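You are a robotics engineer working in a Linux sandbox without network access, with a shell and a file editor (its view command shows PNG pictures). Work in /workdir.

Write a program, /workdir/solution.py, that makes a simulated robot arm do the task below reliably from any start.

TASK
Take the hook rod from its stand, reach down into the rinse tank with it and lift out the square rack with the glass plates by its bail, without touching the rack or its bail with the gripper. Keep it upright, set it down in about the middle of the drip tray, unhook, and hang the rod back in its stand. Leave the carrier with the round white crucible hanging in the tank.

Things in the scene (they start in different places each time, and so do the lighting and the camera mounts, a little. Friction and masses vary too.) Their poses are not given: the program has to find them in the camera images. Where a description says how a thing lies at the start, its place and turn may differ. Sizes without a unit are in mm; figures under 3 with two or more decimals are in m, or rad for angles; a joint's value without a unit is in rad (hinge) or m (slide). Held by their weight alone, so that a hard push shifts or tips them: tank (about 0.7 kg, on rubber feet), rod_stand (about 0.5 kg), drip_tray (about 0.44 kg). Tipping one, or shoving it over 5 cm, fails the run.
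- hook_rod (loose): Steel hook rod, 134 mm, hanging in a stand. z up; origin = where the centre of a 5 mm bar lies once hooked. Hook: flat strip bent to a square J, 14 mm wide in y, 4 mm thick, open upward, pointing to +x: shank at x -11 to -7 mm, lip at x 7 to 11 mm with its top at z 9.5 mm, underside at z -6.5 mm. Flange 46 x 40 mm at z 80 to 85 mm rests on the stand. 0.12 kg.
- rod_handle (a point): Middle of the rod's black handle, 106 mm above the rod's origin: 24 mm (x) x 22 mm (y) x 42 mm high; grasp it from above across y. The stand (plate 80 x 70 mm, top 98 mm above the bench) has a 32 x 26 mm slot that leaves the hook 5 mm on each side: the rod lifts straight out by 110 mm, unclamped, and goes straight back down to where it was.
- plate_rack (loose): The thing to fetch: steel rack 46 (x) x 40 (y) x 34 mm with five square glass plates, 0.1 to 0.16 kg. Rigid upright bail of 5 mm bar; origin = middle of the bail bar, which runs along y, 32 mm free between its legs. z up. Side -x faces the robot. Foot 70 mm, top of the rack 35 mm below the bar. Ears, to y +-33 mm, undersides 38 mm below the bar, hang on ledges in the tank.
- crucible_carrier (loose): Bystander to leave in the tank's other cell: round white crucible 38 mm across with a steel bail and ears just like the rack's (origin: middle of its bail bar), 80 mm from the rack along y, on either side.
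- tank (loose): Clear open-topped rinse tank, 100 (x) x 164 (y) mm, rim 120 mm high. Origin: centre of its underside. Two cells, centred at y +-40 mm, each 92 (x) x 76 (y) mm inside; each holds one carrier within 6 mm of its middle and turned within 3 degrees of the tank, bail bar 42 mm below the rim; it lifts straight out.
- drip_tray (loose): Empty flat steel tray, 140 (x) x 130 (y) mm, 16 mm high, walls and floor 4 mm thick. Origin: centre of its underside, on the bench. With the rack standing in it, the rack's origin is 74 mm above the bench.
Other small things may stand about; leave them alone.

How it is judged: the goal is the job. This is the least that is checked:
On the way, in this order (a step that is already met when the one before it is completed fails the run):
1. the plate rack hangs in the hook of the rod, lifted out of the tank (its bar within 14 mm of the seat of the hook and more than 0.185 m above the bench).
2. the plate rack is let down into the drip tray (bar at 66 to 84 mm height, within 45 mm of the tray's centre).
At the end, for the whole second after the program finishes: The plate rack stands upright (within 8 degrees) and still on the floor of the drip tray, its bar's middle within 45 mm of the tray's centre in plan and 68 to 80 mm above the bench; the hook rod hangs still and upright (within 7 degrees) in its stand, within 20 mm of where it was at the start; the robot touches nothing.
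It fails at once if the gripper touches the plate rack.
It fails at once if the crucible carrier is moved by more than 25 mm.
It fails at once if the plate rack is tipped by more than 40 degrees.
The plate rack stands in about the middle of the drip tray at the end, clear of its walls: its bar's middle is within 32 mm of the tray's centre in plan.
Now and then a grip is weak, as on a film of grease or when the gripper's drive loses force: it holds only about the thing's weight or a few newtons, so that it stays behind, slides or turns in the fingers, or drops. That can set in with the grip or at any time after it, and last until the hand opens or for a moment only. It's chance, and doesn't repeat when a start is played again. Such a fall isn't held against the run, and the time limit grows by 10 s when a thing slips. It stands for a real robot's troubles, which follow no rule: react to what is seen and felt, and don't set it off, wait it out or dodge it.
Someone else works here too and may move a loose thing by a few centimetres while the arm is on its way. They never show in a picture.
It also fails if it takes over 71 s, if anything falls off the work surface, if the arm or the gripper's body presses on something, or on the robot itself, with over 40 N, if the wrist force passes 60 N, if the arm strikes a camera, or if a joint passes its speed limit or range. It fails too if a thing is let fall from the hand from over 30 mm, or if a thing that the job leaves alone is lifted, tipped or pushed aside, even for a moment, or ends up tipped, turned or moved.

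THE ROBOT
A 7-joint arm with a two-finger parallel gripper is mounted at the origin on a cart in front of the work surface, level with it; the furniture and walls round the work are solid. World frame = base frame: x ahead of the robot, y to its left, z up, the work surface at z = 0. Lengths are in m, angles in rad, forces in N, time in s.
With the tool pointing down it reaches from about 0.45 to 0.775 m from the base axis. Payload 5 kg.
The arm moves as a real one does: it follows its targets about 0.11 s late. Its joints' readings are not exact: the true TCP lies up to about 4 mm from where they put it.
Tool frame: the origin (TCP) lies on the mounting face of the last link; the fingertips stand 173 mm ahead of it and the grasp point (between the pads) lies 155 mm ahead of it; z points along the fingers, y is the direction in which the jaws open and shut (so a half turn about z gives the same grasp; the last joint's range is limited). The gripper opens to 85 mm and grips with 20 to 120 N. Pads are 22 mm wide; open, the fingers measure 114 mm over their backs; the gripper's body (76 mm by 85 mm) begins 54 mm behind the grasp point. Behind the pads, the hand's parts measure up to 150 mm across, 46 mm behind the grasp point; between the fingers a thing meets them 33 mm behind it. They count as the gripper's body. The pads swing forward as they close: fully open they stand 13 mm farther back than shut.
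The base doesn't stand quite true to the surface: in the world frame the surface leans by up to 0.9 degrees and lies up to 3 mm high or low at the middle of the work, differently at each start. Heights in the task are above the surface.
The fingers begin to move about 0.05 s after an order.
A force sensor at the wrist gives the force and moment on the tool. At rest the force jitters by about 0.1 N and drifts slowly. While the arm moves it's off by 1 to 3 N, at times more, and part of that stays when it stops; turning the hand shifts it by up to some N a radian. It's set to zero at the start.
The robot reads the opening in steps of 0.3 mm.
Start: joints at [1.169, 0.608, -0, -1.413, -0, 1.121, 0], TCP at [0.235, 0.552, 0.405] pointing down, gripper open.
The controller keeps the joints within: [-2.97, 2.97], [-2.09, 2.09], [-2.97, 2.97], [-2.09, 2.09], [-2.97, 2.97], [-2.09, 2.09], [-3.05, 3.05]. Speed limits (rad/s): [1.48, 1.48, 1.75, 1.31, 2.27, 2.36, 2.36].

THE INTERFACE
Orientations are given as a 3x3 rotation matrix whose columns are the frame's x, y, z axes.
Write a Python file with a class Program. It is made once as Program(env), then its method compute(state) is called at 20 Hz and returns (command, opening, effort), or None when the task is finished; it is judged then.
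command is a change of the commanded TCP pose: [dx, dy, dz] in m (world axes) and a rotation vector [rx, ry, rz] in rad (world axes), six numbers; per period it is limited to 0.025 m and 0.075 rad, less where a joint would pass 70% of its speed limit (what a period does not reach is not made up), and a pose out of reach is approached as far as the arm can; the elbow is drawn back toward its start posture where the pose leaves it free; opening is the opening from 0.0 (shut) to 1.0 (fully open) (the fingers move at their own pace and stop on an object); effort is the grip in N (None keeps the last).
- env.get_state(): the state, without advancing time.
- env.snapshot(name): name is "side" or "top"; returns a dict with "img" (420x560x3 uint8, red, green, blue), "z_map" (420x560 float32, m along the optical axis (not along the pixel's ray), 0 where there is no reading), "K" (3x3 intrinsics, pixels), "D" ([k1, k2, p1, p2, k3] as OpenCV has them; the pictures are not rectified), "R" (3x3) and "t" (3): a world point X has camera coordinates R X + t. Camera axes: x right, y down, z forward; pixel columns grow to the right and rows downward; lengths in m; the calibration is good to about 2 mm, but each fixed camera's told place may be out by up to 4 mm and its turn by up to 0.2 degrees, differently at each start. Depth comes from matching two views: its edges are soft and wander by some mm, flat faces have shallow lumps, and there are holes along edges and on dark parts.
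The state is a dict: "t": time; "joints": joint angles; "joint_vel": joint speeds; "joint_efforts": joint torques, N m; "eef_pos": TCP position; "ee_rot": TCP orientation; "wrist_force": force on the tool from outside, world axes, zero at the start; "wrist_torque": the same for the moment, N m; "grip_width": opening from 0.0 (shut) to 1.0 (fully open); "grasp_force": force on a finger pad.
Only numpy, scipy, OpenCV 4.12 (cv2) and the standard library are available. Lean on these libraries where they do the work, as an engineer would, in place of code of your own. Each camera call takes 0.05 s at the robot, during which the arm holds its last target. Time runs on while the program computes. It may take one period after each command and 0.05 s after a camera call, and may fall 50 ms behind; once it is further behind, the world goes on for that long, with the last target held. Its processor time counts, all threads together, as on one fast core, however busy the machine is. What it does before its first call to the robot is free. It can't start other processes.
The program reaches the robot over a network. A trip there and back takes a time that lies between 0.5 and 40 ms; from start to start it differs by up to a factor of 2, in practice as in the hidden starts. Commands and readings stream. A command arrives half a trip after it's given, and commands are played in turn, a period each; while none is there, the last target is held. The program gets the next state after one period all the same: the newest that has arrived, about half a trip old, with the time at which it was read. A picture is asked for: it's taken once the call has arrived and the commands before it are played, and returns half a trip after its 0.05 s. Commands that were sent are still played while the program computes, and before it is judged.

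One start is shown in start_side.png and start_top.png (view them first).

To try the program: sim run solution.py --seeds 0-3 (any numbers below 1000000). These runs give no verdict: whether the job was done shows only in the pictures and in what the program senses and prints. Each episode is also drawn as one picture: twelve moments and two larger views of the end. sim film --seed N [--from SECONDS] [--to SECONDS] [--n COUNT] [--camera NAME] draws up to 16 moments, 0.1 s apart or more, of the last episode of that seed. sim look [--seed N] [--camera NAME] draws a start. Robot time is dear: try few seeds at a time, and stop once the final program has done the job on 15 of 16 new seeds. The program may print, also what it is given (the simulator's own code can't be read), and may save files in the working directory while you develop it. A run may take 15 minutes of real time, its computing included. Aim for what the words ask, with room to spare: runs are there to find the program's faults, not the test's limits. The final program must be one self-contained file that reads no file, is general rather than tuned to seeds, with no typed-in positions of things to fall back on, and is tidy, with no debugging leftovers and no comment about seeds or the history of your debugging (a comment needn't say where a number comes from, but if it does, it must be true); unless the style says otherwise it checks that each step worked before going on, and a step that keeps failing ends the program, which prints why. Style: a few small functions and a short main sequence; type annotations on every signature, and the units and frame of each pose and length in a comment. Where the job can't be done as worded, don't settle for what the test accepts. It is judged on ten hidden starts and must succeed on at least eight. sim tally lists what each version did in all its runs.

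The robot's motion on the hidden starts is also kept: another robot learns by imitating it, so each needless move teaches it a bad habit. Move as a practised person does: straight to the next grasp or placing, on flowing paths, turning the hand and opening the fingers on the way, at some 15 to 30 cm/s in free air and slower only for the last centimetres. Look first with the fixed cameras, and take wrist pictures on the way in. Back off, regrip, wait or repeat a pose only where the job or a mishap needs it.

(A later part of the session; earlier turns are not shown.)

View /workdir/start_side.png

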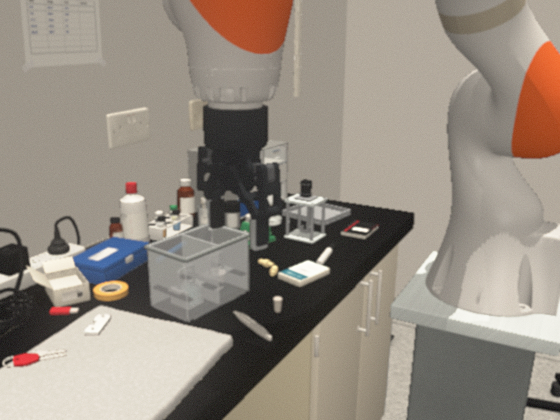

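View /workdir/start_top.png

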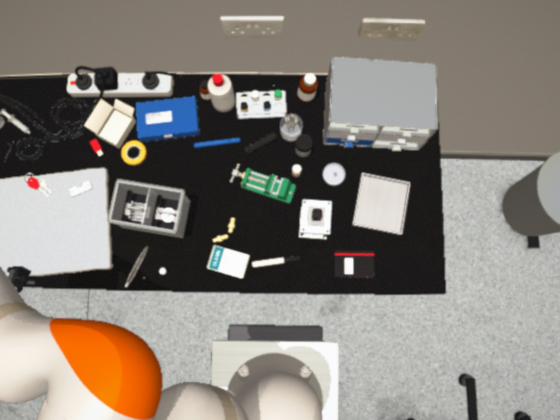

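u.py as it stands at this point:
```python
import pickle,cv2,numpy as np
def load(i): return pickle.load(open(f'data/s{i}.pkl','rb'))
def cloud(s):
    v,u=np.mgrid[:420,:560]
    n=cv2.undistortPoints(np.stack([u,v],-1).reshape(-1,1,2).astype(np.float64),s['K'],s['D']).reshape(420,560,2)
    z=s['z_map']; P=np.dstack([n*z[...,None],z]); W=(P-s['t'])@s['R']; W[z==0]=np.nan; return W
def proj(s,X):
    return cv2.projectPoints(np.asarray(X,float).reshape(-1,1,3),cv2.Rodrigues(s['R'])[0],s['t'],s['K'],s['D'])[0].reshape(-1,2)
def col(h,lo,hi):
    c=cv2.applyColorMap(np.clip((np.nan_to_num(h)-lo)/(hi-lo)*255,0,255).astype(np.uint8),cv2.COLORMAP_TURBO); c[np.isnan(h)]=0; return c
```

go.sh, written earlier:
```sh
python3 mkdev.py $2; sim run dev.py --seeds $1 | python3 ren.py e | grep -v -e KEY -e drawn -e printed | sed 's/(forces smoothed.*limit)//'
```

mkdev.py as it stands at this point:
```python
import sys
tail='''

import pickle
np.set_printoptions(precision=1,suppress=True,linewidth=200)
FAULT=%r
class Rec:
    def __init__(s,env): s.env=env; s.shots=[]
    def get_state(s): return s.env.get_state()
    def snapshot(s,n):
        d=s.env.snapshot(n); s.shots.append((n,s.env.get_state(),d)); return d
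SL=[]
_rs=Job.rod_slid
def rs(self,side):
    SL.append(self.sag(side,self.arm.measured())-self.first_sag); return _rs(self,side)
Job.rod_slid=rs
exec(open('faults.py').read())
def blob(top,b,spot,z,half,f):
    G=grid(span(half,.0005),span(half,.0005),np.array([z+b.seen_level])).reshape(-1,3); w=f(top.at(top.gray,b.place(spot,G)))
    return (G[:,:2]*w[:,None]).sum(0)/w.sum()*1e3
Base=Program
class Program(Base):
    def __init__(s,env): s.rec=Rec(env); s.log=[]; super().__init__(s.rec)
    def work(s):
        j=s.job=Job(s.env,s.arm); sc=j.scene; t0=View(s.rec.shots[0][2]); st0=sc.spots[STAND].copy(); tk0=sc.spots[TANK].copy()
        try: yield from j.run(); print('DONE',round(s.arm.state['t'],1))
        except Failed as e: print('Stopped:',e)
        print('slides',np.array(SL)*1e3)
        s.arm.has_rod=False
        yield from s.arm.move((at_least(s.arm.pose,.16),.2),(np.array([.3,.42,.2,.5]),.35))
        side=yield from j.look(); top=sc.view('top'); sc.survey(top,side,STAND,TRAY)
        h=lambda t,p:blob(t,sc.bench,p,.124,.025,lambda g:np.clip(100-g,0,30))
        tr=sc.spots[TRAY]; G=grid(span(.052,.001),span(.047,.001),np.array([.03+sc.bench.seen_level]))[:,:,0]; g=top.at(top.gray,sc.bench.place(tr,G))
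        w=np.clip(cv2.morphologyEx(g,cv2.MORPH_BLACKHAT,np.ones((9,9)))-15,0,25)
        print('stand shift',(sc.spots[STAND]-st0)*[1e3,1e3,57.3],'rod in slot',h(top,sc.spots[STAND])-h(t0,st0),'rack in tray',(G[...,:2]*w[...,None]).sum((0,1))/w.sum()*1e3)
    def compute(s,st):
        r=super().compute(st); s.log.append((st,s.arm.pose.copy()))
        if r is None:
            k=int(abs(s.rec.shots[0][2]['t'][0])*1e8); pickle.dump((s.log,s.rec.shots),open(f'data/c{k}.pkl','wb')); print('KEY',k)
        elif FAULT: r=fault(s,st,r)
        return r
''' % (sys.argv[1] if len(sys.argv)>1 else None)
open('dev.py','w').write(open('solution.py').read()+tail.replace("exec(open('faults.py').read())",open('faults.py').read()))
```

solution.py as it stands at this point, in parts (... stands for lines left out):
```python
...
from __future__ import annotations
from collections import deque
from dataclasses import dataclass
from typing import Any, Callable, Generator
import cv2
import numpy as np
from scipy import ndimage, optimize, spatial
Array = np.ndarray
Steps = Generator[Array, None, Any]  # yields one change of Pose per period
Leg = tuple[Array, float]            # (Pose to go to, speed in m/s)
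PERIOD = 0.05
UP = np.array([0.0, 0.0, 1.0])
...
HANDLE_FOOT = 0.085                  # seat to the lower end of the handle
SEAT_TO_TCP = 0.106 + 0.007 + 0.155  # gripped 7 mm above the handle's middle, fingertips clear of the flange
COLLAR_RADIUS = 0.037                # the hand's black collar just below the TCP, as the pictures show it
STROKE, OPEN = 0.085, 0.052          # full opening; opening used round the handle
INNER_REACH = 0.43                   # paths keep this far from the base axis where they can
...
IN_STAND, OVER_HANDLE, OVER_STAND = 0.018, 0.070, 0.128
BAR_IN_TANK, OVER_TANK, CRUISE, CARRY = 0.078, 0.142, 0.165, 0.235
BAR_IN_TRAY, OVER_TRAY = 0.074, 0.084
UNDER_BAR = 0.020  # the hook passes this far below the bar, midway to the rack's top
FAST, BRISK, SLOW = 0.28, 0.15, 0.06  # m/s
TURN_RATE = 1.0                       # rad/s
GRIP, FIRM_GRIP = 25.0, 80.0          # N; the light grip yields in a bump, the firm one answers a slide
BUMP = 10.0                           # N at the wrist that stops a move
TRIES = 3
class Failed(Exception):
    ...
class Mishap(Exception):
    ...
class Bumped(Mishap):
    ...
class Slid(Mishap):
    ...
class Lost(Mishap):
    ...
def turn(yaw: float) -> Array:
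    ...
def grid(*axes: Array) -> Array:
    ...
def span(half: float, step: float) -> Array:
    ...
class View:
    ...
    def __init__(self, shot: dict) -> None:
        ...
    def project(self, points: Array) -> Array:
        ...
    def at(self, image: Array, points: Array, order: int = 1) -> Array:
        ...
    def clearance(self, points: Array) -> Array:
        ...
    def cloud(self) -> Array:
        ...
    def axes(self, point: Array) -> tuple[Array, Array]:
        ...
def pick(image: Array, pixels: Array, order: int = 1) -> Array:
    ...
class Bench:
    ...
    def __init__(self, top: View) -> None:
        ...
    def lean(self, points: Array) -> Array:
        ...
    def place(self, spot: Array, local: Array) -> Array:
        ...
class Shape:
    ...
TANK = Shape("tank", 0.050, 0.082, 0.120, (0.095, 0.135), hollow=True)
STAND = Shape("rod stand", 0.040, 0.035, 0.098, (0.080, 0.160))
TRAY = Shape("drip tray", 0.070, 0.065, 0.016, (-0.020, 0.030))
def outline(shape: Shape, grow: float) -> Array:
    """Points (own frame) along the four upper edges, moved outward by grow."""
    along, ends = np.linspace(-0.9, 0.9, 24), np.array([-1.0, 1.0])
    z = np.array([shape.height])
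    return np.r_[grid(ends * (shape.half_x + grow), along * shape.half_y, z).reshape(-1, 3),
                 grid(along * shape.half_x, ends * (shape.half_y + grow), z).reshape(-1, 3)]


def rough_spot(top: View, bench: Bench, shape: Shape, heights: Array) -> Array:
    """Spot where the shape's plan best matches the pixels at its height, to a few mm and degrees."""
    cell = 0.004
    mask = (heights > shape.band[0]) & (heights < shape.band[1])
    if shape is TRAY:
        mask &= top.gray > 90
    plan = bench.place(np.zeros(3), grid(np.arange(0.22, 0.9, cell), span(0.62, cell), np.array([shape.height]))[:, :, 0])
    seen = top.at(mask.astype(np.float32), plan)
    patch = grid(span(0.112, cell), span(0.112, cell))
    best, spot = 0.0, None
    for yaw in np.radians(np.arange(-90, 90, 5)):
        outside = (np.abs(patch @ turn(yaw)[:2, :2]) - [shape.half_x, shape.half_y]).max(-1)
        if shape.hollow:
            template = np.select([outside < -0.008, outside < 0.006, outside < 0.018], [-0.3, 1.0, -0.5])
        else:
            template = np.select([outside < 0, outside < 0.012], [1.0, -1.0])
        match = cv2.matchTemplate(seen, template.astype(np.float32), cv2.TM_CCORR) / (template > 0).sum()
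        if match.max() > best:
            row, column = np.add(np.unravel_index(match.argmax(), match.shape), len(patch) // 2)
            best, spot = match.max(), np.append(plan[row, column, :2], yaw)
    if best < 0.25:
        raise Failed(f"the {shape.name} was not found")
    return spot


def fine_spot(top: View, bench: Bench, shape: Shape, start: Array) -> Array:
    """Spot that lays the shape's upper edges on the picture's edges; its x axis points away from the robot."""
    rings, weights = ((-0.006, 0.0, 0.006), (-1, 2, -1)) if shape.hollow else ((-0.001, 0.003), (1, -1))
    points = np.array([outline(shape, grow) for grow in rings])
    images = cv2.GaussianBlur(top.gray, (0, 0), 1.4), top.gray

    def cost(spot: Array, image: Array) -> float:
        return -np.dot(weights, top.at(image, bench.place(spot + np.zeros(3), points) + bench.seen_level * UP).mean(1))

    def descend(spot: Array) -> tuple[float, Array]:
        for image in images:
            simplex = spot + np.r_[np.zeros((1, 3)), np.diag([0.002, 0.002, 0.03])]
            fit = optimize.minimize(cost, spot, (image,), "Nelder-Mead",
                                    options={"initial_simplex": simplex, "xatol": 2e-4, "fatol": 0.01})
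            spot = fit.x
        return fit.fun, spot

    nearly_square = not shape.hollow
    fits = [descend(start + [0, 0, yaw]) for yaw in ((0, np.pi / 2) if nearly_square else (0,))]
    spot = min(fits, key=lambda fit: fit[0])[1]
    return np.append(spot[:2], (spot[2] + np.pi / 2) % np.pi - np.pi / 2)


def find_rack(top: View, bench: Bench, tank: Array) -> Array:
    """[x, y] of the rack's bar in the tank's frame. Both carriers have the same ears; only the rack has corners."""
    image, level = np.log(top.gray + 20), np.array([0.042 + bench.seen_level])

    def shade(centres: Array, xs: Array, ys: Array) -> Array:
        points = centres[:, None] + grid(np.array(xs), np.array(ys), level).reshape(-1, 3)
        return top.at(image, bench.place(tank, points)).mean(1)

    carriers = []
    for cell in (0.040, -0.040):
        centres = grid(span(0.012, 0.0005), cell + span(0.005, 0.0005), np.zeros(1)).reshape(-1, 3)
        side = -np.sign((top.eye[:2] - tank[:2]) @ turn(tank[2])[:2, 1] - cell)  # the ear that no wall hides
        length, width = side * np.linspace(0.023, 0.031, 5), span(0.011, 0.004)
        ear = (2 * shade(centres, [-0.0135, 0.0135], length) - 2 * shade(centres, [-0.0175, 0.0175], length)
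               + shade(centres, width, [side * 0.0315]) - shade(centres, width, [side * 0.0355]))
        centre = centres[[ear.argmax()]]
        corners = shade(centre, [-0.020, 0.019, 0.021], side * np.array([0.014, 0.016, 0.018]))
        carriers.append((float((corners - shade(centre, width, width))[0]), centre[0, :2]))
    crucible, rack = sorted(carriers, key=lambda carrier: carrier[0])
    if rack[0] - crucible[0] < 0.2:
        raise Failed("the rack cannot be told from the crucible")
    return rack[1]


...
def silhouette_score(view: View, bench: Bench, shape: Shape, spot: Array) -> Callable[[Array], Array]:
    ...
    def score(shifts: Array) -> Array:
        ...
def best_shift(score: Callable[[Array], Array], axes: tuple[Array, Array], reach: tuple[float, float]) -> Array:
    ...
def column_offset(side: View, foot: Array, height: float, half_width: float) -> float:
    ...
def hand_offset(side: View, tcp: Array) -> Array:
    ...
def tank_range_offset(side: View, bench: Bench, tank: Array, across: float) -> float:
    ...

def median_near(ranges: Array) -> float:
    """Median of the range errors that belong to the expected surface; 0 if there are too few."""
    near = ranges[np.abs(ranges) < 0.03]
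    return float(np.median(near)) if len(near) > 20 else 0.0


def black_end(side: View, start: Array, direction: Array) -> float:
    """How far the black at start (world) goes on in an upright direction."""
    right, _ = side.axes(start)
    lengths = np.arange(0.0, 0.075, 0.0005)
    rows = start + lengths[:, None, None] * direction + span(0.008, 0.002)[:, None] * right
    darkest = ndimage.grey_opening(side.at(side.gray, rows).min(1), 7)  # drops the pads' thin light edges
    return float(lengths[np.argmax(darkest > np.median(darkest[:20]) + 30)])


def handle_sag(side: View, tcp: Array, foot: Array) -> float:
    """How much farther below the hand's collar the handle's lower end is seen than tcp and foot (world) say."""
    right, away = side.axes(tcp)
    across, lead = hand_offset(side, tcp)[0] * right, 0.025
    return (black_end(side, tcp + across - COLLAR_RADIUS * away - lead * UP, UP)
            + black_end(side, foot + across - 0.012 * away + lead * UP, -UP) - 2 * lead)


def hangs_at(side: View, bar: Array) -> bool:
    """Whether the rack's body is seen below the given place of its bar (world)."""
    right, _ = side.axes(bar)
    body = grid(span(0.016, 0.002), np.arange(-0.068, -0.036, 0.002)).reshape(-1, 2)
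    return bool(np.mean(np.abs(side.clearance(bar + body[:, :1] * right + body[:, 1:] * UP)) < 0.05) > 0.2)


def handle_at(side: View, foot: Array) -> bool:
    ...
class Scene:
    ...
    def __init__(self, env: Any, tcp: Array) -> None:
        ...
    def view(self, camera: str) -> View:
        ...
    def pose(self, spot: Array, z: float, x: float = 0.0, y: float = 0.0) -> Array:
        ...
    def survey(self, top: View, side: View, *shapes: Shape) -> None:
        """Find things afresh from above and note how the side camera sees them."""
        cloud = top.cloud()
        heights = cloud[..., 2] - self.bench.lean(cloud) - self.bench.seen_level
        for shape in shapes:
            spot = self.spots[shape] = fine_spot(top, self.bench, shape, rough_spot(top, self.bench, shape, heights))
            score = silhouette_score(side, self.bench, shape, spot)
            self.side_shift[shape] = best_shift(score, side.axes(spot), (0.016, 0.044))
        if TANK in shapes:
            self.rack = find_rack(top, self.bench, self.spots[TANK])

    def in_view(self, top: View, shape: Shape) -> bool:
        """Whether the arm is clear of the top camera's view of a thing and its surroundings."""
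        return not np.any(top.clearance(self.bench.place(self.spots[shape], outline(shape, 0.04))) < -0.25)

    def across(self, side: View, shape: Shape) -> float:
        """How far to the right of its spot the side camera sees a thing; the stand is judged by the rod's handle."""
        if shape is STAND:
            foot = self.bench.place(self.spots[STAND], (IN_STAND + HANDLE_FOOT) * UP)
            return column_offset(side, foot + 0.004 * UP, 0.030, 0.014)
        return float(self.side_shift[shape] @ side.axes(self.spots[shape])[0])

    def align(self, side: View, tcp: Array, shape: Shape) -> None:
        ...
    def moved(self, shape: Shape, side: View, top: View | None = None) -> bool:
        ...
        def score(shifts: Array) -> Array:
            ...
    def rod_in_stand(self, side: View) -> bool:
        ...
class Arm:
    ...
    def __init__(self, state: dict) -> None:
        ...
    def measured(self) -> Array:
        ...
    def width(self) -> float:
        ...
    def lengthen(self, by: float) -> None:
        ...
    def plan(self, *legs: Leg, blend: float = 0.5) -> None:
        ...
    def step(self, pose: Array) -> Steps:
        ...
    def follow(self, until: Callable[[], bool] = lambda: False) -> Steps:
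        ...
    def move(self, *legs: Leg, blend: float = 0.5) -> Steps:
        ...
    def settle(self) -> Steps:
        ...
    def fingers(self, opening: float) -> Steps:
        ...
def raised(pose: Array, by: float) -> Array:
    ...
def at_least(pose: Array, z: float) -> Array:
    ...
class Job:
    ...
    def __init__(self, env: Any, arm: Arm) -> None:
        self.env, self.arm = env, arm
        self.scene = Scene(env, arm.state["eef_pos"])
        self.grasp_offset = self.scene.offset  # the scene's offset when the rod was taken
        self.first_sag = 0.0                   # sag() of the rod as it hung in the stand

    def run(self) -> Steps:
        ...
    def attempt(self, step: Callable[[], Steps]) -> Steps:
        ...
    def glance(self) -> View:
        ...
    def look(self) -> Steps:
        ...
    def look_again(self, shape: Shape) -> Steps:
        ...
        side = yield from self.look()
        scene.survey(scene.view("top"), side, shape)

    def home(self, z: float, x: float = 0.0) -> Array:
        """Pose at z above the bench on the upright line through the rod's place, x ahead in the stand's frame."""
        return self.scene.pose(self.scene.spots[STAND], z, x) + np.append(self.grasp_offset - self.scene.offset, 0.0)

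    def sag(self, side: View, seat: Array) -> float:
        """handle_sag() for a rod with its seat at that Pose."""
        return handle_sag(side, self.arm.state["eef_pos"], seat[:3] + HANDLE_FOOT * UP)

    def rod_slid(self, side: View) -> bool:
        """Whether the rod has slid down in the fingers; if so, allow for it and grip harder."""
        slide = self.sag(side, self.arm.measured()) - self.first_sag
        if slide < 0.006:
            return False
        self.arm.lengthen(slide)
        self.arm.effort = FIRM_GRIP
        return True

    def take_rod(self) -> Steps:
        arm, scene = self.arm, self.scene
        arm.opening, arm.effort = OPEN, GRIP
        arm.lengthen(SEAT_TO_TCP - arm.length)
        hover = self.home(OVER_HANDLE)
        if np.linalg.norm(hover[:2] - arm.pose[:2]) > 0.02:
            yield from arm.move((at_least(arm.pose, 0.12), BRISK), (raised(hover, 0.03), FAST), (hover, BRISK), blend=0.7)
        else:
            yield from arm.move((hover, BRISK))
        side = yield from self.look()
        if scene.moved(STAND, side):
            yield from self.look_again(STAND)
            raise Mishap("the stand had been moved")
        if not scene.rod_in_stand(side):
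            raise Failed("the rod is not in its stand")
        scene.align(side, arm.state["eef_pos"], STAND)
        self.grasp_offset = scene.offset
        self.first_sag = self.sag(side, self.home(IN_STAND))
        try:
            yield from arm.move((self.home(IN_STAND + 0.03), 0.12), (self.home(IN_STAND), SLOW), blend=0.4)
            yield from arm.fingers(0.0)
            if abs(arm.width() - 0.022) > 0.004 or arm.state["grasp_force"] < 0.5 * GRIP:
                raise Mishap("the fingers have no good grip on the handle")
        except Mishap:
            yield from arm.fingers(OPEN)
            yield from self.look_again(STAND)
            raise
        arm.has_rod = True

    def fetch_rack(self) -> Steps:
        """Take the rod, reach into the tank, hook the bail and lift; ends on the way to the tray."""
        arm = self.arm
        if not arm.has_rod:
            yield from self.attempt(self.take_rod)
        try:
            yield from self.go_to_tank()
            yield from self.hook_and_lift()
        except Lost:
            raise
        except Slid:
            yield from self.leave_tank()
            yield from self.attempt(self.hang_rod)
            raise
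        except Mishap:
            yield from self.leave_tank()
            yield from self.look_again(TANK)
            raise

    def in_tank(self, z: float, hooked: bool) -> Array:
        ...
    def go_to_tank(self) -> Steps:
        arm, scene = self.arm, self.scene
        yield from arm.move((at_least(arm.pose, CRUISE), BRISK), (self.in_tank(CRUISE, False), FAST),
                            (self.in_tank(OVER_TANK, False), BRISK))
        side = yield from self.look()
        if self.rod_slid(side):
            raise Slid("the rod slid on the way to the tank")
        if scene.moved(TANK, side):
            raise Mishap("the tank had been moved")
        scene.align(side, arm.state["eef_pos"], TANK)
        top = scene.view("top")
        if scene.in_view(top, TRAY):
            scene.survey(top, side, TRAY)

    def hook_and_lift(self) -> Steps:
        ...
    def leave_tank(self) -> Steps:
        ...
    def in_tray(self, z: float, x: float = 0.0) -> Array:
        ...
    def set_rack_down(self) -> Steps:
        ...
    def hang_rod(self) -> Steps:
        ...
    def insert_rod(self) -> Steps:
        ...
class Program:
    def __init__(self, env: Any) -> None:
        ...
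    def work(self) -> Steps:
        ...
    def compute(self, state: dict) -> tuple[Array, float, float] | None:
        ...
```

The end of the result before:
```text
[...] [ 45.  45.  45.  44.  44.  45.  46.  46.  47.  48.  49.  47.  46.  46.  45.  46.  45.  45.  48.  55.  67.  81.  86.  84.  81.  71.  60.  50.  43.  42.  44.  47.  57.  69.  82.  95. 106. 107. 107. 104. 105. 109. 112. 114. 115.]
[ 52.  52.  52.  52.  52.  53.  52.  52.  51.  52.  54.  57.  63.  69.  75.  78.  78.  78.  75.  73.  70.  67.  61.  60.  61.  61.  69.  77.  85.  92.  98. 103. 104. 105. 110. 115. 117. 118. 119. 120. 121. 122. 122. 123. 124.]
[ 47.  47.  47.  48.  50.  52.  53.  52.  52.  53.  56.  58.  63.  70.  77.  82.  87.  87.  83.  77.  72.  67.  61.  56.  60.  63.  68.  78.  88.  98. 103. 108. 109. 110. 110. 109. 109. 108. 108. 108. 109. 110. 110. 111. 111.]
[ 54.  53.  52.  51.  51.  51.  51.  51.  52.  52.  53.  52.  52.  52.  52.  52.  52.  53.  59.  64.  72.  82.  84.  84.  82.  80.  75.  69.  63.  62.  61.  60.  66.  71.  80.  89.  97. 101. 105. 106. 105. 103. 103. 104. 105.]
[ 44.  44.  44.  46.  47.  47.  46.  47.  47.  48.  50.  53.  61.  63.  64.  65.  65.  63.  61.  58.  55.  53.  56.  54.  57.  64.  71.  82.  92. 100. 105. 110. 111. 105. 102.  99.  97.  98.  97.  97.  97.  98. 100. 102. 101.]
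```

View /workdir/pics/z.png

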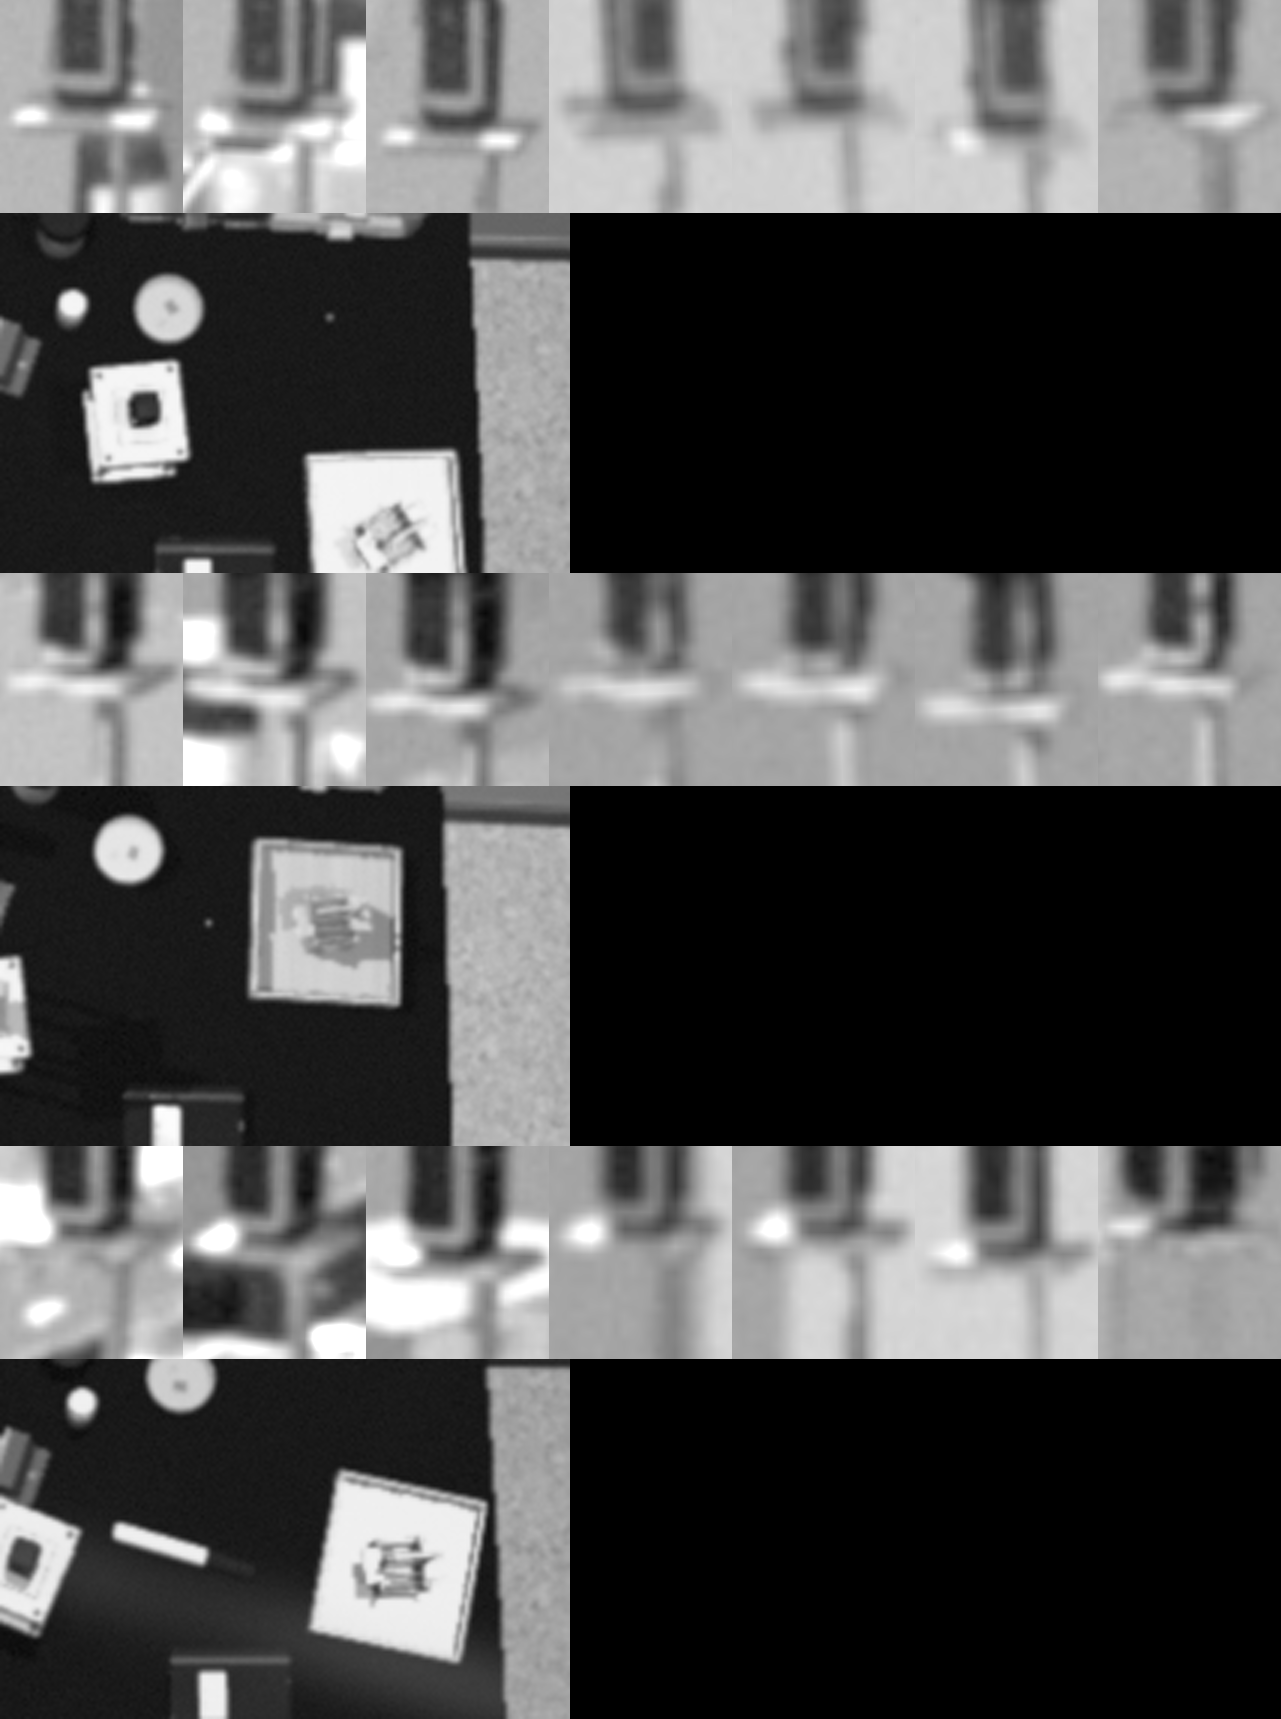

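```bash
cd /workdir; python3 - <<'E'
s=open('solution.py').read()
def rep(a,b):
    global s
    assert s.count(a)==1,a
    s=s.replace(a,b)
rep(s[s.index('def black_end'):s.index('def hangs_at')],'''def handle_sag(side: View, tcp: Array, foot: Array, lead: float) -> float:
    """How far below foot (world) the black handle is seen to end, scanning down from `lead` above it.

    The top of the hand's collar serves as the mark, so that errors in the camera's pose drop out.
    """
    right, away = side.axes(tcp)
    lengths = np.arange(0.0, 0.075, 0.0005)
    across = (hand_offset(side, tcp)[0] + span(0.008, 0.002)[:, None]) * right

    def darkest(start: Array, direction: Array) -> Array:
        return side.at(side.gray, start + across + lengths[:, None, None] * direction).min(1)

    collar = darkest(tcp - COLLAR_RADIUS * away - 0.025 * UP, UP)
    light = np.median(collar[:20]) + 30
    seen_higher = lengths[np.argmax(collar > light)] - 0.025
    handle = darkest(foot - 0.012 * away + (seen_higher + lead) * UP, -UP)
    return float(lengths[np.argmax(handle > light)] - lead)


''')
rep(s[s.index('    def sag(self'):s.index('    def rod_slid')],'')
rep('''        slide = self.sag(side, self.arm.measured()) - self.first_sag
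''','''        foot = self.arm.measured()[:3] + (HANDLE_FOOT - self.first_sag) * UP
        slide = handle_sag(side, self.arm.state["eef_pos"], foot, 0.0)  # scans from below the pads' light edges
''')
rep("self.sag(side, self.home(IN_STAND))",'handle_sag(side, arm.state["eef_pos"], self.home(IN_STAND + HANDLE_FOOT)[:3], 0.02)')
rep("# sag() of the rod as it hung in the stand","# handle_sag() of the rod as it hung in the stand")
rep('''        except Slid:
            yield from self.leave_tank()
            yield from self.attempt(self.hang_rod)
            raise''','''        except (Slid, Bumped):  # the rod may have shifted in the fingers: hang it up and take it anew
            yield from self.leave_tank()
            yield from self.attempt(self.hang_rod)
            self.scene.refresh(TANK, self.glance())
            raise''')
rep('''        top = scene.view("top")
        if scene.in_view(top, TRAY):
            scene.survey(top, side, TRAY)
''','''        scene.refresh(TRAY, side)
''')
rep(s[s.index('    def in_view'):s.index('    def across')],'''    def refresh(self, shape: Shape, side: View) -> None:
        """Survey a thing again, if the arm is clear of the top camera's view of it and its surroundings."""
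        top = self.view("top")
        if not np.any(top.clearance(self.bench.place(self.spots[shape], outline(shape, 0.04))) < -0.25):
            self.survey(top, side, shape)

''')
open('solution.py','w').write(s)
m=open('mkdev.py').read().replace("SL.append(self.sag(side,self.arm.measured())-self.first_sag)","SL.append(handle_sag(side,self.arm.state['eef_pos'],self.arm.measured()[:3]+(HANDLE_FOOT-self.first_sag)*UP,0.))")
open('mkdev.py','w').write(m)
E
cat > faults.py <<'E'
ST={'n':0,'done':False}
def fault(p,st,r):
    a=p.arm; sc=p.job.scene; cmd,op,ef=r
    near=lambda sh:np.linalg.norm(a.pose[:2]-sc.spots[sh][:2])
    kind,*arg=FAULT.split(':')
    if kind in('stay','transit','pickup','carry','return'):
        trig={'stay':near(STAND)<.02 and a.pose[2]>.03,'transit':near(TANK)<.2,'pickup':len(SL)==1 and ST.get('low') and a.pose[2]>.081,'carry':len(SL)==3 and near(TANK)>.15,'return':len(SL)==5 and a.pose[2]>.14}[kind]
        if len(SL)==1 and a.pose[2]<.07: ST['low']=True
        if a.has_rod and trig and not ST['done']: ST['done']=True; ST['n']=int(arg[0]); print('inject at',round(st['t'],2))
        if ST['n']>0: ST['n']-=1; op=float(arg[1])/85
    if kind=='miss' and not ST['done']:
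        ST['done']=True; sc.rack=sc.rack+[-.014,0]
    return cmd,op,ef
E
bash go.sh 25 stay:4:30; bash go.sh 26 transit:1:22.5
```

```text
seed 25: ran (30.48 s, 0.5 s of it while the program computed)
  peaks : {'wrist_N': 3.43, 'joint_speed': 0.47}
    inject at 5.47
    fetch_rack: the rod slipped from the fingers
    DONE 26.3
    slides [1.  1.5 0.5 0.  1.5 1. ]
    stand shift [  2.7   6.9 -90.5] rod in slot [ 3.9 -3.8] rack in tray [31.8  0.5]
1 run
seed 26: ran (39.68 s, 0.58 s of it while the program computed)
  peaks : {'wrist_N': 3.2, 'joint_speed': 0.45}
    inject at 7.23
    fetch_rack: the rod slid on the way to the tank
    DONE 35.3
    slides [14.  0.  0.  0.  0.  0.  0.  0.]
    stand shift [-0.  0. -0.] rod in slot [-0.2  0.9] rack in tray [-5.6 -1.1]
1 run
```

```bash
cd /workdir; cat > a7.py <<'E'
from u import *
import solution as S,sys
np.set_printoptions(precision=1,suppress=True,linewidth=250)
log,sh=pickle.load(open(f'data/e{sys.argv[1]}.pkl','rb')); b=S.Bench(S.View(sh[0][2])); r=[]
for n,st,d in (sh[0],sh[-1]):
    v=S.View(d); im=cv2.resize(d['img'][140:290,270:480],None,fx=4,fy=4,interpolation=cv2.INTER_CUBIC)
    c=v.cloud(); h=c[...,2]-b.lean(c)-b.seen_level
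    for k in(S.STAND,S.TRAY):
        p0=S.rough_spot(v,b,k,h); p=S.fine_spot(v,b,k,p0); print(k.name,p0*[1e3,1e3,57.3],p*[1e3,1e3,57.3])
        for q in v.project(b.place(p,S.outline(k,0))+b.seen_level*S.UP): cv2.circle(im,tuple(((q-[270,140]+.5)*4).astype(int)),1,(255,0,0),-1)
    r.append(im)
cv2.imwrite('pics/z.png',np.hstack(r)[:,:,::-1])
E
python3 a7.py 25
```

View /workdir/pics/z.png

```text
rod stand [ 456. -136.   15.] [ 459.7 -136.2   16.8]
drip tray [ 504. -344.    0.] [ 506.7 -345.9    3.7]
rod stand [ 456. -136.   15.] [ 462.5 -129.3  -73.8]
drip tray [ 504. -344.    5.] [ 506.7 -346.     3.6]
```

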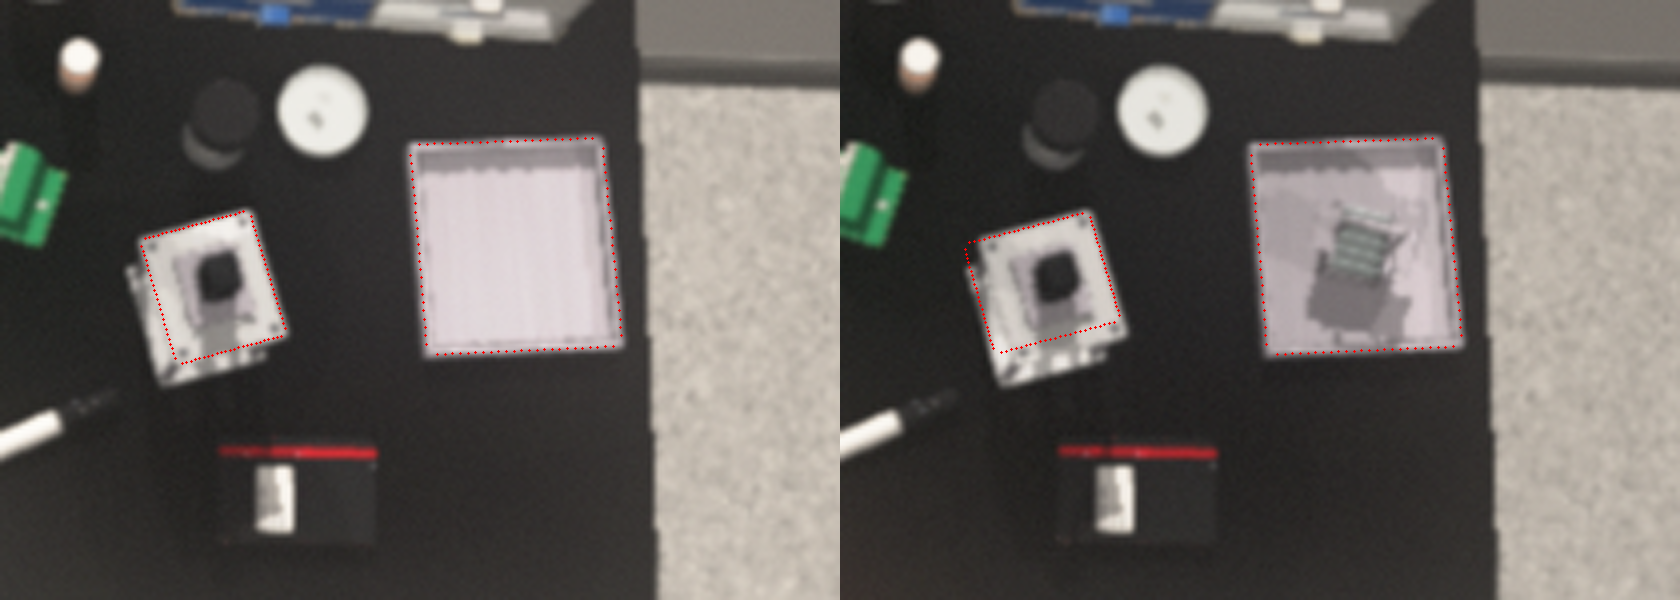

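```bash
cd /workdir; python3 - <<'E'
s=open('solution.py').read()
def rep(a,b):
    global s
    assert s.count(a)==1,a
    s=s.replace(a,b)
rep(s[s.index('def fine_spot'):s.index('    def descend')],'''def shading(shape: Shape) -> tuple[Array, Array]:
    """Points on and round a shape's top (own frame), with weights: positive where lighter, negative where darker."""
    rings = ((-0.006, -1), (0.0, 2), (0.006, -1)) if shape.hollow else ((-0.001, 1), (0.003, -1))
    groups = [(outline(shape, grow), weight) for grow, weight in rings]
    if shape is STAND:  # its base plate shows edges just like the top's, but only the top has screw heads in view
        screws = grid(np.array([-0.034, 0.034]), np.array([-0.029, 0.029]), np.array([shape.height])).reshape(-1, 3)
        groups += [(screws, -1), (np.r_[screws * [0.85, 1, 1], screws * [1, 0.83, 1]], 1)]
    return (np.concatenate([points for points, _ in groups]),
            np.concatenate([np.full(len(points), weight / len(points)) for points, weight in groups]))


def fine_spot(top: View, bench: Bench, shape: Shape, start: Array) -> Array:
    """Spot that lays the shape's shading on the picture; its x axis points away from the robot."""
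    points, weights = shading(shape)
    images = cv2.GaussianBlur(top.gray, (0, 0), 1.4), top.gray

    def cost(spot: Array, image: Array) -> float:
        return -weights @ top.at(image, bench.place(spot, points) + bench.seen_level * UP)

''')
open('solution.py','w').write(s)
m=open('mkdev.py').read()
a=m.index("g=top.at(top.gray,sc.bench.place(tr,G))"); b=m.index("        print('stand shift'")
m=m[:a]+"g=np.nan_to_num(-top.clearance(sc.bench.place(tr,G)),nan=0)\n        w=np.clip(g+.014,0,.01)\n"+m[b:]
open('mkdev.py','w').write(m)
E
cat > a8.py <<'E'
from u import *
import solution as S,glob
np.set_printoptions(precision=1,suppress=True,linewidth=250)
src=open('solution.py').read().replace("    spot = min(fits,","    M.append(sorted(f[0] for f in fits))\n    spot = min(fits,")
import types,sys; S=types.ModuleType('S'); sys.modules['S']=S; S.M=[]; exec(src,S.__dict__)
def run(d,b,ks):
    v=S.View(d); c=v.cloud(); h=c[...,2]-b.lean(c)-b.seen_level; o=[]
    for k in ks:
        p=S.fine_spot(v,b,k,S.rough_spot(v,b,k,h)); o+=[p*[1e3,1e3,57.3],round(S.M[-1][-1]-S.M[-1][0])]
    return o
for i in range(40):
    d=load(i)['top'][0]; b=S.Bench(S.View(d)); o=run(d,b,(S.STAND,S.TRAY)); ex=[]
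    for f in glob.glob(f'data/[de]{i}.pkl'):
        sh=pickle.load(open(f,'rb'))[1]; T=[x[2] for x in sh if x[0]=='top']
        for t in [T[1]]+([T[-1]] if 'e' in f[5] else []): r=run(t,b,(S.STAND,)); ex+=[r[0]-o[0],r[1]]
    print(i,*o,'|',*ex)
E
python3 a8.py
```

```text
0 [ 465.2 -128.5  -13.6] 31 [ 475.9 -332.1  -17.9] 38 |
1 [437.6 -33.1 -22.9] 45 [ 525.4 -231.2   34.9] 38 |
2 [456.7  80.2  -8.6] 25 [ 467.7 -324.7  -12.7] 35 |
3 [ 452.4 -117.1   -1.3] 35 [ 556.3 -281.    -1.1] 40 |
4 [412.4 -71.4 -22. ] 40 [ 520.2 -237.1   18.9] 40 | [356.  217.6  33.6] 17
5 [446.4 -86.9  22.5] 24 [ 534.3 -346.8   -5.2] 36 | [325.7 234.  -15.4] 9
6 [467.5 -96.7 -13.5] 49 [ 505.  -290.2   -6.1] 26 | [305.9 245.5  17.4] 14
7 [438.7  -0.3  62.5] 0 [ 497.3 -226.   -13.2] 34 | [ -0.3   0.1 -19.9] 24
8 [448.8 -32.6   2.5] 33 [ 507.2 -307.6  -30.1] 38 | [-0. -0.  0.] 34
9 [ 465.4 -109.2    1. ] 16 [ 511.5 -288.5  -31.9] 34 | [-0. -0. -0.] 12
10 [ 444.2 -113.4   33.3] 38 [ 502.8 -282.5    4. ] 42 | [-0. -0.  0.] 16
11 [ 473.8 -207.6    1.2] 7 [ 501.4 -351.4  -12.2] 32 | [ 0.  0. -0.] 26
12 [ 494.1 -117.9    3.3] 23 [ 492.2 -319.7   -0.1] 42 | [274.2 268.8  -2. ] 11
13 [463.6 -47.9   0.7] 40 [ 513.7 -274.9   25.2] 40 | [308.6 196.4   2.2] 13
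14 [449.9 -14.3 -86.7] 3 [ 505.4 -296.2   14. ] 44 | [317.9 170.4  89.4] 6
15 [435.4 -81.2  -0.1] 31 [ 515.4 -336.6   -3.3] 29 | [-0.   0.  -0.1] 31
16 [431.4 -50.5  -0.7] 48 [ 485.1 -193.     2.6] 35 | [-0.4 -0.   0. ] 44
17 [472.3 -74.4   1.7] 53 [ 485.5 -341.7    5.2] 25 | [295.6 224.4  -0.3] 8
18 [464.5 -58.2 -17. ] 34 [ 492.3 -290.8    6.8] 40 | [304.6 211.1  22.2] 4
19 [ 464.3 -138.3   12.8] 18 [ 502.7 -305.7   -5.1] 41 | [-0.1  0.  -0. ] 11
20 [442.5 -94.1  -3.7] 21 [ 505.9 -316.2  -18.9] 29 | [-0. -0. -0.] 19
21 [ 482.6 -156.6  -16.3] 24 [ 546.3 -330.2    9.9] 32 | [-0.  0.  0.] 28
22 [ 473.2 -125.6  -23.6] 1 [ 384.4 -351.3    2.1] 47 | [299.6 273.4  27.4] 11 [-0.3 -4.  29.6] 15
23 [428.8 -22.  -15.3] 8 [ 506.5 -344.7   -2.3] 34 | [-1.9 -0.6 23. ] 25 [ 0.1 -0.  -0. ] 7
24 [438.1 -17.5 -22.8] 43 [ 479.  -326.   -12.4] 32 | [-0.3  0.3  0.4] 50 [-0.1  0.1  0.1] 39
25 [ 459.8 -135.7   16.6] 31 [ 506.7 -345.9    3.7] 33 | [309.6 286.3 -15.4] 17 [-0.  -0.1 -0.4] 29
26 [ 567.3 -146.1   -2.9] 17 [ 495.8 -347.4  -11.6] 36 | [202.6 298.6   8.6] 5 [-0.   0.1  0.1] 11
27 [491.3 -85.6   8.2] 25 [ 548.3 -307.    10.1] 35 |
28 [472.9 -90.  -38.1] 41 [ 502.9 -351.4    6.1] 35 |
29 [ 473.4 -203.8  -21.2] 45 [ 543.4 -349.4    5.7] 39 |
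30 [ 547.8 -183.3    6. ] 38 [ 408.4 -350.8    1. ] 36 |
31 [ 466.  -147.     1.8] 25 [ 487.8 -317.5    3.5] 35 |
32 [488.7 -69.3 -83.2] 6 [ 505.1 -340.6    9.3] 41 |
33 [ 574.5 -169.1    2.7] 6 [ 494.9 -350.5   -5.2] 40 |
34 [448.5  56.9  47.2] 22 [ 531.8 -324.    -4.9] 25 |
35 [421.6 -95.5 -20.5] 35 [ 532.5 -302.7    3.6] 31 |
36 [433.4 -44.  -25.2] 37 [ 535.2 -305.5   -7.2] 28 |
37 [ 473.  -104.1  -34.3] 42 [ 520.9 -281.4   25.5] 39 |
38 [433.4 -92.6 -26.3] 42 [ 545.2 -282.9  -17.1] 33 |
39 [ 491.5 -109.1   -4.1] 24 [ 495.3 -330.1   26.9] 44 |
```

```bash
cd /workdir; python3 - <<'E'
s=open('solution.py').read()
def rep(a,b):
    global s
    assert s.count(a)==1,a
    s=s.replace(a,b)
rep(s[s.index('def fine_spot'):s.index('def find_rack')],'''def fine_spot(top: View, bench: Bench, shape: Shape, near: Array) -> Array:
    """Spot close to near ([x, y]) that lays the shape's shading on the picture; its x axis points away from the robot."""
    points, weights = shading(shape)
    shifts = grid(span(0.008, 0.002), span(0.008, 0.002), np.zeros(1)).reshape(-1, 1, 3)

    def cost(spot: Array, shift: Array | float = 0.0) -> Array:
        return -top.at(top.gray, bench.place(spot, points) + bench.seen_level * UP + shift) @ weights

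    yaws = np.radians(np.arange(-90, 90, 4))
    costs = np.array([cost(np.append(near, yaw), shifts) for yaw in yaws])
    i, j = np.unravel_index(costs.argmin(), costs.shape)
    start = np.append(near + shifts[j, 0, :2], yaws[i])
    simplex = start + np.r_[np.zeros((1, 3)), np.diag([0.001, 0.001, 0.02])]
    return optimize.minimize(cost, start, method="Nelder-Mead",
                             options={"initial_simplex": simplex, "xatol": 2e-4, "fatol": 0.01}).x


''')
rep("np.linspace(-0.9, 0.9, 24)","np.linspace(-0.9, 0.9, 14)")
rep('''"""Spot where the shape's plan best matches the pixels at its height, to a few mm and degrees."""''','''"""[x, y], to a few mm, where the shape's plan best matches the pixels at its height."""''')
rep("def rough_spot","def rough_place"); rep("rough_spot(top","rough_place(top")
rep("    best, spot = 0.0, None\n","    best, place = 0.0, None\n")
rep("best, spot = match.max(), np.append(plan[row, column, :2], yaw)","best, place = match.max(), plan[row, column, :2]")
rep('''was not found")
    return spot''','''was not found")
    return place''')
rep("np.radians(np.arange(-90, 90, 5))","np.radians(np.arange(-90, 90, 6))")
rep('''    seen = top.at(mask.astype(np.float32), plan)
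''','''    seen = top.at(mask.astype(np.float32), plan)
''')
open('solution.py','w').write(s)
E
cat > a8.py <<'E'
from u import *
import glob
np.set_printoptions(precision=1,suppress=True,linewidth=250)
src=open('solution.py').read().replace("    start = np.append(near +","    M.append(costs[abs((np.degrees(yaws-yaws[i])+90)%180-90)>15].min()-costs.min())\n    start = np.append(near +")
src=src.replace("        if match.max() > best:","        A.append(match)\n        if match.max() > best:")
import types,sys,time; S=types.ModuleType('S'); sys.modules['S']=S; S.M=[]; S.A=[]; exec(src,S.__dict__)
def run(d,b,ks):
    v=S.View(d); c=v.cloud(); h=c[...,2]-b.lean(c)-b.seen_level; o=[]
    for k in ks:
        S.A.clear(); p=S.fine_spot(v,b,k,S.rough_place(v,b,k,h)); A=np.max(S.A,0); m=A.max(); i,j=np.unravel_index(A.argmax(),A.shape); A[max(i-8,0):i+9,max(j-8,0):j+9]=0
        o+=[p*[1e3,1e3,57.3],'%d (%.2f %.2f)'%(S.M[-1],m,A.max())]
    return o
for i in range(40):
    d=load(i)['top'][0]; b=S.Bench(S.View(d)); t=time.time(); o=run(d,b,(S.STAND,S.TRAY,S.TANK)); t=time.time()-t; ex=[]
    for f in glob.glob(f'data/[de]{i}.pkl'):
        sh=pickle.load(open(f,'rb'))[1]; T=[x[2] for x in sh if x[0]=='top']
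        for q in [T[1]]+([T[-1]] if 'e' in f[5] else []): r=run(q,b,(S.STAND,)); ex+=[r[0]-o[0],r[1]]
    print(i,*o,'|',*ex)
print(t)
E
python3 a8.py
```

```text
0 [ 465.2 -128.5  -13.6] 10 (0.84 0.64) [ 475.9 -332.1  -17.9] 41 (0.91 0.79) [515.  317.2  -2.2] 108 (0.44 0.29) |
1 [437.5 -33.  -23. ] 30 (0.82 0.65) [ 525.6 -231.3   34.8] 36 (0.93 0.79) [484.3 241.8 -19.7] 120 (0.38 0.29) |
2 [456.8  80.2  -8.7] 17 (0.80 0.63) [ 467.7 -324.7  -12.7] 31 (0.92 0.79) [473.8 318.1  15.3] 132 (0.60 0.32) |
3 [ 452.4 -116.9   -1.3] 25 (0.88 0.62) [ 556.3 -280.9   -1. ] 39 (0.95 0.79) [547.  231.3   1.4] 127 (0.47 0.30) |
4 [412.4 -71.4 -22. ] 27 (0.80 0.70) [ 520.3 -237.1   18.8] 39 (0.92 0.79) [542.3 249.7   7.7] 110 (0.50 0.28) | [355.4 220.   28.2] 2 (0.67 0.58)
5 [446.4 -86.8  22.6] 11 (0.85 0.55) [ 534.3 -346.8   -5.1] 33 (0.93 0.79) [479.5 286.2  13.8] 134 (0.50 0.27) | [-0.  0.  0.] 15 (0.66 0.66)
6 [467.5 -96.7 -13.4] 26 (0.76 0.64) [ 505.  -290.2   -6.1] 28 (0.91 0.79) [546.8 257.2 -13.1] 99 (0.47 0.25) | [305.8 245.5  17.4] 5 (0.63 0.57)
7 [438.4  -0.1  42.8] 20 (0.87 0.68) [ 497.3 -226.1  -13.2] 35 (0.93 0.79) [474.2 267.5 -26.4] 143 (0.38 0.31) | [ 0.  -0.1  0. ] 25 (0.62 0.61)
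8 [448.7 -32.6   2.5] 25 (0.79 0.62) [ 507.1 -307.7  -30.2] 41 (0.92 0.79) [460.5 239.3  -1.6] 145 (0.45 0.32) | [0. 0. 0.] 26 (0.61 0.60)
9 [ 465.4 -109.2    1. ] 0 (0.83 0.55) [ 511.  -288.4  -32.1] 25 (0.93 0.79) [526.9 247.4 -23.5] 125 (0.45 0.29) | [ 1.5  0.6 18.5] 1 (0.65 0.59)
10 [ 438.9 -110.    72.9] 3 (0.82 0.60) [ 502.8 -282.5    4.1] 29 (0.91 0.79) [484.8 236.5 -16.1] 97 (0.37 0.27) | [-0.7  0.4  5.2] 2 (0.59 0.55)
11 [ 473.8 -207.6    1.1] 5 (0.84 0.63) [ 501.4 -351.4  -12.3] 25 (0.93 0.79) [432.5 227.5   7.1] 125 (0.46 0.28) | [ 0.  0. -0.] 11 (0.63 0.62)
12 [ 494.1 -117.9    3.3] 14 (0.81 0.60) [ 492.2 -319.7   -0.1] 34 (0.95 0.80) [488.3 273.7 -16.4] 108 (0.46 0.30) | [288.2 280.8 -30.8] 5 (0.63 0.62)
13 [463.6 -47.9   0.7] 28 (0.82 0.65) [ 513.8 -274.9   25.1] 38 (0.90 0.79) [543.2 267.6 -28.8] 91 (0.41 0.27) | [308.7 196.4   2.1] 1 (0.68 0.58)
14 [449.4 -13.9  -6.6] 30 (0.77 0.62) [ 505.4 -296.2   13.9] 47 (0.92 0.79) [524.4 266.3 -14.7] 113 (0.46 0.27) | [322.4 176.   -7. ] 3 (0.65 0.64)
15 [435.4 -81.2  -0. ] 18 (0.85 0.66) [ 515.4 -336.6   -3.2] 26 (0.92 0.79) [538.5 263.3   9.5] 109 (0.48 0.29) | [-0.  0. -0.] 19 (0.63 0.58)
16 [431.3 -50.5  -0.7] 24 (0.84 0.59) [ 485.1 -193.     2.6] 32 (0.93 0.79) [468.2 139.4 -25.2] 128 (0.39 0.27) | [-0.4 -0.   0. ] 21 (0.64 0.60)
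17 [472.3 -74.3   1.7] 30 (0.87 0.62) [ 485.4 -341.8    5.5] 27 (0.92 0.79) [491.9 254.9   4.7] 108 (0.48 0.31) | [308.4 236.4 -32.7] 2 (0.67 0.65)
18 [464.5 -58.1 -17. ] 24 (0.81 0.60) [ 492.3 -290.8    6.8] 38 (0.93 0.79) [466.7 225.5 -14.6] 126 (0.46 0.29) | [318.3 223.   -9.1] 0 (0.61 0.60)
19 [ 463.  -138.4   -7.4] 9 (0.85 0.60) [ 502.7 -305.6   -5.1] 39 (0.93 0.79) [463.4 209.1   1. ] 105 (0.47 0.30) | [-0.1  0.1 -0.1] 13 (0.64 0.60)
20 [442.5 -94.1  -3.7] 8 (0.78 0.60) [ 505.9 -316.4  -18.8] 30 (0.89 0.79) [447.7 217.2  16.9] 83 (0.46 0.28) | [0. 0. 0.] 9 (0.60 0.58)
21 [ 482.7 -156.6  -16.3] 13 (0.82 0.63) [ 546.4 -330.1    9.8] 36 (0.92 0.78) [467.7 150.8 -30.5] 128 (0.39 0.29) | [0. 0. 0.] 15 (0.62 0.56)
22 [ 472.9 -129.6    6.1] 3 (0.72 0.68) [ 384.3 -351.3    2.1] 50 (0.93 0.79) [524.4 314.7  28.4] 116 (0.50 0.29) | [300.  277.5  -2.2] 2 (0.68 0.63) [-0.   0.1 -0. ] 7 (0.84 0.65)
23 [427.2 -22.4   7.2] 12 (0.77 0.61) [ 506.6 -344.7   -2.3] 29 (0.91 0.79) [551.7 232.3   8.9] 122 (0.48 0.29) | [-0.3 -0.2  0.5] 12 (0.59 0.40) [-0.  0.  0.] 16 (0.82 0.58)
24 [438.  -17.5 -22.7] 27 (0.80 0.56) [ 478.9 -325.9  -12.2] 26 (0.92 0.79) [436.9 223.5   6.1] 145 (0.42 0.30) | [-0.1  0.1  0.1] 25 (0.62 0.58) [-0.  0.  0.] 27 (0.81 0.61)
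25 [ 459.8 -135.7   16.6] 7 (0.81 0.63) [ 506.7 -345.8    3.7] 27 (0.92 0.79) [503.2 309.8 -14.9] 112 (0.43 0.29) | [309.7 286.4 -15.4] 8 (0.65 0.62) [-0.3 -0.1 -0.3] 0 (0.81 0.66)
26 [ 567.3 -146.    -2.9] 7 (0.83 0.66) [ 495.9 -347.4  -11.6] 31 (0.91 0.79) [461.1 220.4 -11.2] 127 (0.43 0.28) | [202.6 298.5   8.7] 4 (0.55 0.28) [-0.1  0.  -0.1] 10 (0.79 0.60)
27 [491.3 -85.6   8.1] 18 (0.81 0.63) [ 548.2 -307.    10.3] 37 (0.92 0.80) [460.5 251.4 -21.9] 133 (0.36 0.33) |
28 [473.  -90.  -38.1] 20 (0.79 0.67) [ 502.9 -351.3    6.2] 38 (0.91 0.79) [565.6 262.7 -16.2] 100 (0.52 0.27) |
29 [ 473.4 -203.8  -21.2] 24 (0.85 0.59) [ 543.4 -349.2    5.8] 40 (0.92 0.79) [497.5 311.8  12.6] 104 (0.55 0.28) |
30 [ 547.7 -183.4    5.9] 25 (0.87 0.62) [ 408.4 -350.7    1. ] 32 (0.95 0.79) [474.  253.3   4.6] 98 (0.44 0.33) |
31 [ 465.9 -147.     1.7] 9 (0.81 0.62) [ 487.7 -317.4    3.4] 31 (0.92 0.79) [531.2 268.8 -16.8] 118 (0.52 0.29) |
32 [489.1 -69.1  -3. ] 15 (0.79 0.59) [ 505.1 -340.5    9.3] 39 (0.90 0.79) [435.8 241.3  16.2] 114 (0.40 0.29) |
33 [ 574.5 -169.1    2.7] 0 (0.87 0.51) [ 494.8 -350.8   -5.2] 38 (0.92 0.79) [509.1 309.   -9. ] 113 (0.48 0.26) |
34 [448.5  56.9  47.1] 13 (0.83 0.51) [ 531.7 -324.    -4.9] 24 (0.91 0.79) [537.8 240.2   1. ] 103 (0.53 0.30) |
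35 [421.5 -95.5 -20.6] 22 (0.81 0.66) [ 532.4 -302.8    3.7] 24 (0.91 0.79) [442.4 229.3  26.2] 137 (0.46 0.30) |
36 [433.3 -44.  -25.3] 27 (0.76 0.63) [ 535.1 -305.5   -7.2] 25 (0.91 0.79) [480.3 237.3  12.3] 109 (0.49 0.30) |
37 [ 473.  -104.1  -34.3] 28 (0.80 0.57) [ 520.8 -281.3   25.5] 39 (0.92 0.79) [401.3 212.4 -13.9] 152 (0.37 0.29) |
38 [433.4 -92.6 -26.3] 32 (0.80 0.66) [ 545.2 -282.9  -17. ] 29 (0.92 0.79) [521.5 256.2  -9.5] 122 (0.49 0.26) |
39 [ 491.5 -109.1   -4.1] 10 (0.80 0.64) [ 495.4 -330.2   27.1] 43 (0.91 0.79) [522.5 295.4  18.3] 114 (0.49 0.31) |
0.2099609375
```

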